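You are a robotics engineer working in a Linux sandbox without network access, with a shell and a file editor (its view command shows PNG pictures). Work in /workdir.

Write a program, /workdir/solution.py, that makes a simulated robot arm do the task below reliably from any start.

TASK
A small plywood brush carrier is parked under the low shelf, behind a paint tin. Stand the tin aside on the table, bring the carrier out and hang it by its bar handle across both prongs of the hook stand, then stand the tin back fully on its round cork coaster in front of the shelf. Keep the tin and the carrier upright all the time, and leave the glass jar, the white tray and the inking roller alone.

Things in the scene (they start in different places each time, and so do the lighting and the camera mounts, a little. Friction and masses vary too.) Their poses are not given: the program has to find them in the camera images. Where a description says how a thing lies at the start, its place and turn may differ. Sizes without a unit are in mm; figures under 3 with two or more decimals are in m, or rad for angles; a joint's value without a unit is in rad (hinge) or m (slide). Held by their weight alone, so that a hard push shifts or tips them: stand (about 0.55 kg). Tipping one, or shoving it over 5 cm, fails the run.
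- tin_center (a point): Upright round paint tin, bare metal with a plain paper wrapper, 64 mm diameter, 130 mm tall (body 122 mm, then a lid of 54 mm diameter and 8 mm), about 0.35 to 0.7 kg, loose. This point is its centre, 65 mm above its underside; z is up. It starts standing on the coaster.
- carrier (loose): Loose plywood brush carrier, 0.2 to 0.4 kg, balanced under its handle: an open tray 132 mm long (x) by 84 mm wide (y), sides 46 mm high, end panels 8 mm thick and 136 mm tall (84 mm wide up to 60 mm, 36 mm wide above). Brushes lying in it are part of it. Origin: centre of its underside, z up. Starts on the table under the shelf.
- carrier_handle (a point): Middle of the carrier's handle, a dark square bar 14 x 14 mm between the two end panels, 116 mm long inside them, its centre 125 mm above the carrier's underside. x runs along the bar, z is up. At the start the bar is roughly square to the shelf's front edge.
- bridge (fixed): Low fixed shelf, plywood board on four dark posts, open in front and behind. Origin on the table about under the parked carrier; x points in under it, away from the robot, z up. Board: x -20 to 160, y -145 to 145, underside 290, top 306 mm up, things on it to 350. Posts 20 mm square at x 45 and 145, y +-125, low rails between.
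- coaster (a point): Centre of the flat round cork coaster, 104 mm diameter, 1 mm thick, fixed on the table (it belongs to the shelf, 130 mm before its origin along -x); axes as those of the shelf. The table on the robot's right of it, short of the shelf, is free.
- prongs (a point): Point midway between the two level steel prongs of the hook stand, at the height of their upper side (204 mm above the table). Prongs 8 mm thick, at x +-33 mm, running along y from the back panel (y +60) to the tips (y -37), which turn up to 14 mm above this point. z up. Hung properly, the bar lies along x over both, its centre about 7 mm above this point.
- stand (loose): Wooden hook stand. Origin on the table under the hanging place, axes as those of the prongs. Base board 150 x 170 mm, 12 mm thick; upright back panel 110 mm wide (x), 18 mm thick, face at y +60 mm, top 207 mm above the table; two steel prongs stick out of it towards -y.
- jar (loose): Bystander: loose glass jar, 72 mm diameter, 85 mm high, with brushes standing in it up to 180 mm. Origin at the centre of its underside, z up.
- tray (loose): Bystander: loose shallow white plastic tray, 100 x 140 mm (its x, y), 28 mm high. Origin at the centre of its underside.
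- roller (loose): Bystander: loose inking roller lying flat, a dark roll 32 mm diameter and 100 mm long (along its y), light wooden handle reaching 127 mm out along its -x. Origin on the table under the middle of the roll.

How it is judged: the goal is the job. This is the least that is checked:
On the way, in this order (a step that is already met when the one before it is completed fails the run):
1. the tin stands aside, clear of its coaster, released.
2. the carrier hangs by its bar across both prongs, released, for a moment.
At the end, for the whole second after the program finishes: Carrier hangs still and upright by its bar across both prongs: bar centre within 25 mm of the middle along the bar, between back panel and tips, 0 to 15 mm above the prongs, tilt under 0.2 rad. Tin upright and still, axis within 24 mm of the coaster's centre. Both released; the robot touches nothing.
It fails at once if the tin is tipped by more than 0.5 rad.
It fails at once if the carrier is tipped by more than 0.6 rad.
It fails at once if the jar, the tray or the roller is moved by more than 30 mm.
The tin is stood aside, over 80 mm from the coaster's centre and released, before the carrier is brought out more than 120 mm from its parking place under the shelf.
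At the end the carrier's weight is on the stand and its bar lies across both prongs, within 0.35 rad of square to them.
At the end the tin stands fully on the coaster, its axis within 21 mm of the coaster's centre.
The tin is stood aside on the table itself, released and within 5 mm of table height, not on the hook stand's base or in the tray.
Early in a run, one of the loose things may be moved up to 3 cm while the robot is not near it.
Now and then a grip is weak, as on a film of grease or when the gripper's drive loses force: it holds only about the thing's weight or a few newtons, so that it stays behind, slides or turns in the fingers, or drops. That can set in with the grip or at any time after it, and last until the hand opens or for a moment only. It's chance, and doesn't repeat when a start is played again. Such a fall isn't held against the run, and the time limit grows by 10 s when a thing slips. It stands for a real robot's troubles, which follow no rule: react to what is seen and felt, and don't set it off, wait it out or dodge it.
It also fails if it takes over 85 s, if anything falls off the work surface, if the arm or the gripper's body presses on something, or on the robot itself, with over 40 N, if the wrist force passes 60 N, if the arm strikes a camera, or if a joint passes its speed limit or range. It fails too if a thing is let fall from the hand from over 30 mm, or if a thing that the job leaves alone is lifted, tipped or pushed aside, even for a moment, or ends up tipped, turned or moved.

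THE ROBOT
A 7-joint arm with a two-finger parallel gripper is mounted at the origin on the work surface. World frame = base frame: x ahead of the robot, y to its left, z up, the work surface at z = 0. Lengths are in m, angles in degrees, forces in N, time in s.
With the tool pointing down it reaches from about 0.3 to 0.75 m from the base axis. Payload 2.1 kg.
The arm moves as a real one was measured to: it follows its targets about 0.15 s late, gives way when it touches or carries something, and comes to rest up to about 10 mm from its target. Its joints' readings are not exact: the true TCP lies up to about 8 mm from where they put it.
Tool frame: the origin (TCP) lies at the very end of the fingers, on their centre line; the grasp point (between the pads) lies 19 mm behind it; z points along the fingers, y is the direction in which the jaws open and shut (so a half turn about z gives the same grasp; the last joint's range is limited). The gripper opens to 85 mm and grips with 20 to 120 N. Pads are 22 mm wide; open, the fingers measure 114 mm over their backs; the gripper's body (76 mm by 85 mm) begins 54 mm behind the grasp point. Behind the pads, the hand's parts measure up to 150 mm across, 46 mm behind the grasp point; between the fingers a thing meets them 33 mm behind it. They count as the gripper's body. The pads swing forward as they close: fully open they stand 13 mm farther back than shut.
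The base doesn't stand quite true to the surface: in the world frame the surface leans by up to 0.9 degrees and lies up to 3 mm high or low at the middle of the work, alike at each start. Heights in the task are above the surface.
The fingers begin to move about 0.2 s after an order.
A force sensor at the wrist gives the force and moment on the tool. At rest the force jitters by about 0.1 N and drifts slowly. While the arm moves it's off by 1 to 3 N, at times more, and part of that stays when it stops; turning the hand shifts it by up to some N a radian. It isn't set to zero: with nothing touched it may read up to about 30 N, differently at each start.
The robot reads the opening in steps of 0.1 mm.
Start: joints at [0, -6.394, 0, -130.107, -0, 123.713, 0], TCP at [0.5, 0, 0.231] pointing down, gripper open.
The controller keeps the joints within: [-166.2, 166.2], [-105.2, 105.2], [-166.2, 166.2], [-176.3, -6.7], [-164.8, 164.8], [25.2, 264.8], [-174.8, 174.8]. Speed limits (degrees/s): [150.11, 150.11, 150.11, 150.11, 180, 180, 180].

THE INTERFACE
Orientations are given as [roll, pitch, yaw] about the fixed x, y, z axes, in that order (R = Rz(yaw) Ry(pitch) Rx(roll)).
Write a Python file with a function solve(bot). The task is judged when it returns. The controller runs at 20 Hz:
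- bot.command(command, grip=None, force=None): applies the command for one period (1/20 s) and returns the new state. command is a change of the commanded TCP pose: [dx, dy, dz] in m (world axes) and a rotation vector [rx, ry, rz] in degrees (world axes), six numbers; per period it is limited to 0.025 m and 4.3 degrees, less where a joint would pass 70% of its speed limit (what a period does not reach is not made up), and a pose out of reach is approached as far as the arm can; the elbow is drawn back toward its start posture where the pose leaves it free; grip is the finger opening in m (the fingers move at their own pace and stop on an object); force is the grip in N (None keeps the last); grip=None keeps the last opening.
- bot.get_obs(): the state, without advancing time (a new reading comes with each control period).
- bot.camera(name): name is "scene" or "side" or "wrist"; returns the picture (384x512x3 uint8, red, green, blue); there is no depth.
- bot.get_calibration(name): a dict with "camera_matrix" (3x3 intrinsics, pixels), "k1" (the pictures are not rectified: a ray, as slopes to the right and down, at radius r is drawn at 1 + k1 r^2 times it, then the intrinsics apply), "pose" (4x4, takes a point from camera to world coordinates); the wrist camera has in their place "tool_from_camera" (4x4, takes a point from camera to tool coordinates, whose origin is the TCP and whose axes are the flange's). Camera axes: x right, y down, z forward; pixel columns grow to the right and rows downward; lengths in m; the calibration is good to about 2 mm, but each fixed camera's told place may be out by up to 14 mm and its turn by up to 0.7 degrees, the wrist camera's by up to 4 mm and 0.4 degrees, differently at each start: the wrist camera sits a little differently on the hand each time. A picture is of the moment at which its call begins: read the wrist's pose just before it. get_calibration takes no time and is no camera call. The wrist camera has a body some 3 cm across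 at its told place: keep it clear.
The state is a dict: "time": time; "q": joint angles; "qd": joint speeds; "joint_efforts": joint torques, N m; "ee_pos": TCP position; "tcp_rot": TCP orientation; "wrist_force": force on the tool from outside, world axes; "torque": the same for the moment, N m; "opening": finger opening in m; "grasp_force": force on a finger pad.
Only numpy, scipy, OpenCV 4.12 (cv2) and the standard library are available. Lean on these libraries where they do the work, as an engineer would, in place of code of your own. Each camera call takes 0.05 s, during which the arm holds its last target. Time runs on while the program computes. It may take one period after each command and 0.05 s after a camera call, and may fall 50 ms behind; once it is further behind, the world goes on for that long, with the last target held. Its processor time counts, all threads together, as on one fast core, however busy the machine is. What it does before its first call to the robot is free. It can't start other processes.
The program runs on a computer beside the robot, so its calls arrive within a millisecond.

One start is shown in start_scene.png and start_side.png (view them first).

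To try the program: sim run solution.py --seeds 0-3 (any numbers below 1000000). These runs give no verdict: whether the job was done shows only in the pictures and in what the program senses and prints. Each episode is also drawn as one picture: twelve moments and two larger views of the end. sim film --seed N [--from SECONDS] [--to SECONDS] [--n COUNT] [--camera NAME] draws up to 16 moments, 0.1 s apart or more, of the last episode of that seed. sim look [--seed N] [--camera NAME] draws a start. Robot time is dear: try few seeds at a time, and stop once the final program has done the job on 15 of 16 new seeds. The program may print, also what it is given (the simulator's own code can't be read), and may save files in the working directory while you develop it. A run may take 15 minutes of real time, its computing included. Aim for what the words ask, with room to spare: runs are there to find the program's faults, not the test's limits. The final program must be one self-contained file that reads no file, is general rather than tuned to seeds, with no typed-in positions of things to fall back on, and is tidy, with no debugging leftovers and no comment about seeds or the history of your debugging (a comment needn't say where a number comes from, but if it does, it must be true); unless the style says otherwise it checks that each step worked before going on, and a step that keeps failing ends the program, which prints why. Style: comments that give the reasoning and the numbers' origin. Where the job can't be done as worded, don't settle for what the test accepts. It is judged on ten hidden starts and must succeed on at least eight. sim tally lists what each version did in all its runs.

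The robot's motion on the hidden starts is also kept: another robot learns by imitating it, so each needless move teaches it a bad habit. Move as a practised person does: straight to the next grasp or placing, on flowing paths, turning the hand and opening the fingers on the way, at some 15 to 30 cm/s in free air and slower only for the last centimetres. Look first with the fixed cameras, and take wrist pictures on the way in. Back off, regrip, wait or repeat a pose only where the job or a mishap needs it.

View /workdir/start_scene.png

View /workdir/start_side.png

```bash
cd /workdir; ls -la; sim --help; sim run --help; sim look --help; sim film --help; nproc; python3 -c "import scipy,numpy,cv2;print(scipy.__version__,numpy.__version__,cv2.__version__)"; python3 -c "import matplotlib"
```

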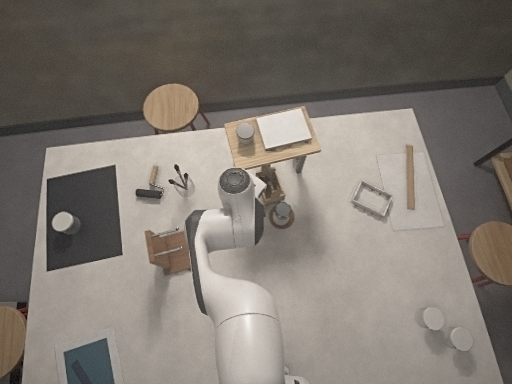

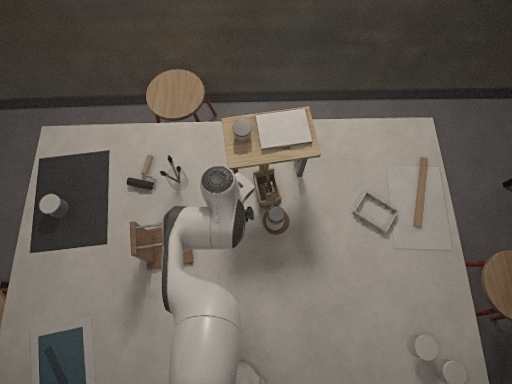

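```text
total 512
drwxr-xr-x  3 agent agent   4096 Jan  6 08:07 .
drwxr-xr-x 23 root  root    4096 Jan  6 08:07 ..
drwxr-xr-x  2 agent agent   4096 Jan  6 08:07 pics
-rw-r--r--  1 agent agent 253159 Jan  1  1970 start_scene.png
-rw-r--r--  1 agent agent 254563 Jan  1  1970 start_side.png
usage: sim [-h] {run,look,film,tally} ...

positional arguments:
  {run,look,film,tally}

options:
  -h, --help            show this help message and exit
usage: sim run [-h] [--seeds SEEDS] [--film] program

positional arguments:
  program

options:
  -h, --help     show this help message and exit
  --seeds SEEDS
  --film
usage: sim look [-h] [--seed SEED] [--camera CAMERA]

options:
  -h, --help       show this help message and exit
  --seed SEED
  --camera CAMERA
usage: sim film [-h] [--seed SEED] [--from START] [--to STOP] [--n N]
                [--camera CAMERA]

options:
  -h, --help       show this help message and exit
  --seed SEED
  --from START
  --to STOP
  --n N
  --camera CAMERA
4
1.16.1 2.3.5 4.12.0
Traceback (most recent call last):
  File "<string>", line 1, in <module>
    import matplotlib
ModuleNotFoundError: No module named 'matplotlib'
```

```bash
cd /workdir; mkdir -p d; cat > probe.py <<'E'
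import numpy as np, cv2, pickle, time, os
def solve(bot):
    o=bot.get_obs()
    d={'obs':o}
    for n in ('scene','side','wrist'):
        d[n]=bot.camera(n); d[n+'_c']=bot.get_calibration(n)
    k=len([f for f in os.listdir('/workdir/d') if f.startswith('p')])
    pickle.dump(d,open('/workdir/d/p%d_%d.pkl'%(k,time.time()*1000%100000),'wb'))
    np.set_printoptions(precision=4,suppress=True)
    print(o)
    for n in ('scene','side','wrist'): print(n,d[n+'_c'])
E
sim run probe.py --seeds 0-1; ls d pics; sim look --seed 2; sim look --seed 2 --camera wrist
```

```text
seed 0: ran (1.45 s)
  peaks (forces smoothed over 0.04 s; joint_speed as a share of its limit): {'wrist_N': 0.04, 'joint_speed': 0.0}
  printed:
    {'time': 0.0, 'q': array([  -0.0014,   -6.4102,    0.0027, -130.128 ,   -0.    ,  123.7033,
              0.0026]), 'qd': array([-0.0928, -0.0395, -0.0912, -0.0167,  0.0377,  0.1477,  0.0304]), 'joint_efforts': array([ -0.3903, -26.7677,  -0.4976,  22.8636,   0.6557,   2.407 ,
            -0.0126]), 'ee_pos': array([0.4998, 0.    , 0.2313]), 'tcp_rot': array([179.9997,   0.0145,  -0.0014]), 'wrist_force': array([  3.7639,   7.3184, -12.2638]), 'torque': array([ 0.1277, -0.1036, -0.0247]), 'grasp_force': 0.0, 'opening': 0.085386}
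    scene {'camera_matrix': array([[303.4763,   0.    , 259.1699],
           [  0.    , 303.4763, 191.4558],
           [  0.    ,   0.    ,   1.    ]]), 'k1': -0.038815991874229114, 'pose': array([[-0.1201, -0.9449,  0.3047,  0.2477],
           [-0.9926,  0.1206, -0.0173, -0.0443],
           [-0.0204, -0.3045, -0.9523,  1.2121],
           [ 0.    ,  0.    ,  0.    ,  1.    ]])}
    side {'camera_matrix': array([[329.8926,   0.    , 253.7594],
           [  0.    , 329.8926, 195.2754],
           [  0.    ,   0.    ,   1.    ]]), 'k1': -0.035048738409324494, 'pose': array([[ 0.0658, -0.9461,  0.317 ,  0.2482],
           [-0.9977, -0.0576,  0.0352, -0.1134],
           [-0.0151, -0.3186, -0.9478,  1.2094],
           [ 0.    ,  0.    ,  0.    ,  1.    ]])}
    wrist {'camera_matrix': array([[264.8646,   0.    , 251.8488],
           [  0.    , 264.8646, 191.4543],
           [  0.    ,   0.    ,   1.    ]]), 'k1': -0.04268646418616183, 'tool_from_camera': array([[-0.0002,  0.9662,  0.258 , -0.0644],
           [-1.    , -0.0001, -0.0004, -0.0218],
           [-0.0004, -0.258 ,  0.9662, -0.1437],
           [ 0.    ,  0.    ,  0.    ,  1.    ]])}
seed 1: ran (1.45 s)
  peaks (forces smoothed over 0.04 s; joint_speed as a share of its limit): {'wrist_N': 0.04, 'joint_speed': 0.0}
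  printed:
    {'time': 0.0, 'q': array([   0.0003,   -6.4086,    0.0003, -130.1297,    0.0005,  123.7078,
             -0.0007]), 'qd': array([-0.0789, -0.0042,  0.0901,  0.0656,  0.0497,  0.0755,  0.0577]), 'joint_efforts': array([ -0.3878, -26.7495,  -0.4888,  22.8854,   0.672 ,   2.414 ,
            -0.0129]), 'ee_pos': array([0.4998, 0.    , 0.2313]), 'tcp_rot': array([-179.9996,    0.0133,    0.0011]), 'wrist_force': array([ 1.1131, -6.9168, -3.1608]), 'torque': array([-0.0191,  0.036 , -0.103 ]), 'grasp_force': 0.0, 'opening': 0.085386}
    scene {'camera_matrix': array([[303.4763,   0.    , 259.1699],
           [  0.    , 303.4763, 191.4558],
           [  0.    ,   0.    ,   1.    ]]), 'k1': -0.038815991874229114, 'pose': array([[-0.0158, -0.9474,  0.3198,  0.2539],
           [-0.9997,  0.0207,  0.0121, -0.0628],
           [-0.0181, -0.3195, -0.9474,  1.1658],
           [ 0.    ,  0.    ,  0.    ,  1.    ]])}
    side {'camera_matrix': array([[329.8926,   0.    , 253.7594],
           [  0.    , 329.8926, 195.2754],
           [  0.    ,   0.    ,   1.    ]]), 'k1': -0.035048738409324494, 'pose': array([[ 0.0271, -0.9488,  0.3146,  0.248 ],
           [-0.9994, -0.0194,  0.0277, -0.1001],
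           [-0.0201, -0.3152, -0.9488,  1.2249],
           [ 0.    ,  0.    ,  0.    ,  1.    ]])}
    wrist {'camera_matrix': array([[264.8646,   0.    , 251.8488],
           [  0.    , 264.8646, 191.4543],
           [  0.    ,   0.    ,   1.    ]]), 'k1': -0.04268646418616183, 'tool_from_camera': array([[-0.0002,  0.9662,  0.258 , -0.0644],
           [-1.    , -0.0001, -0.0004, -0.0218],
           [-0.0004, -0.258 ,  0.9662, -0.1437],
           [ 0.    ,  0.    ,  0.    ,  1.    ]])}
2 run
d:
p0_90970.pkl
p1_91028.pkl

pics:
picture: /workdir/pics/look_1.png
picture: /workdir/pics/look_2.png
```

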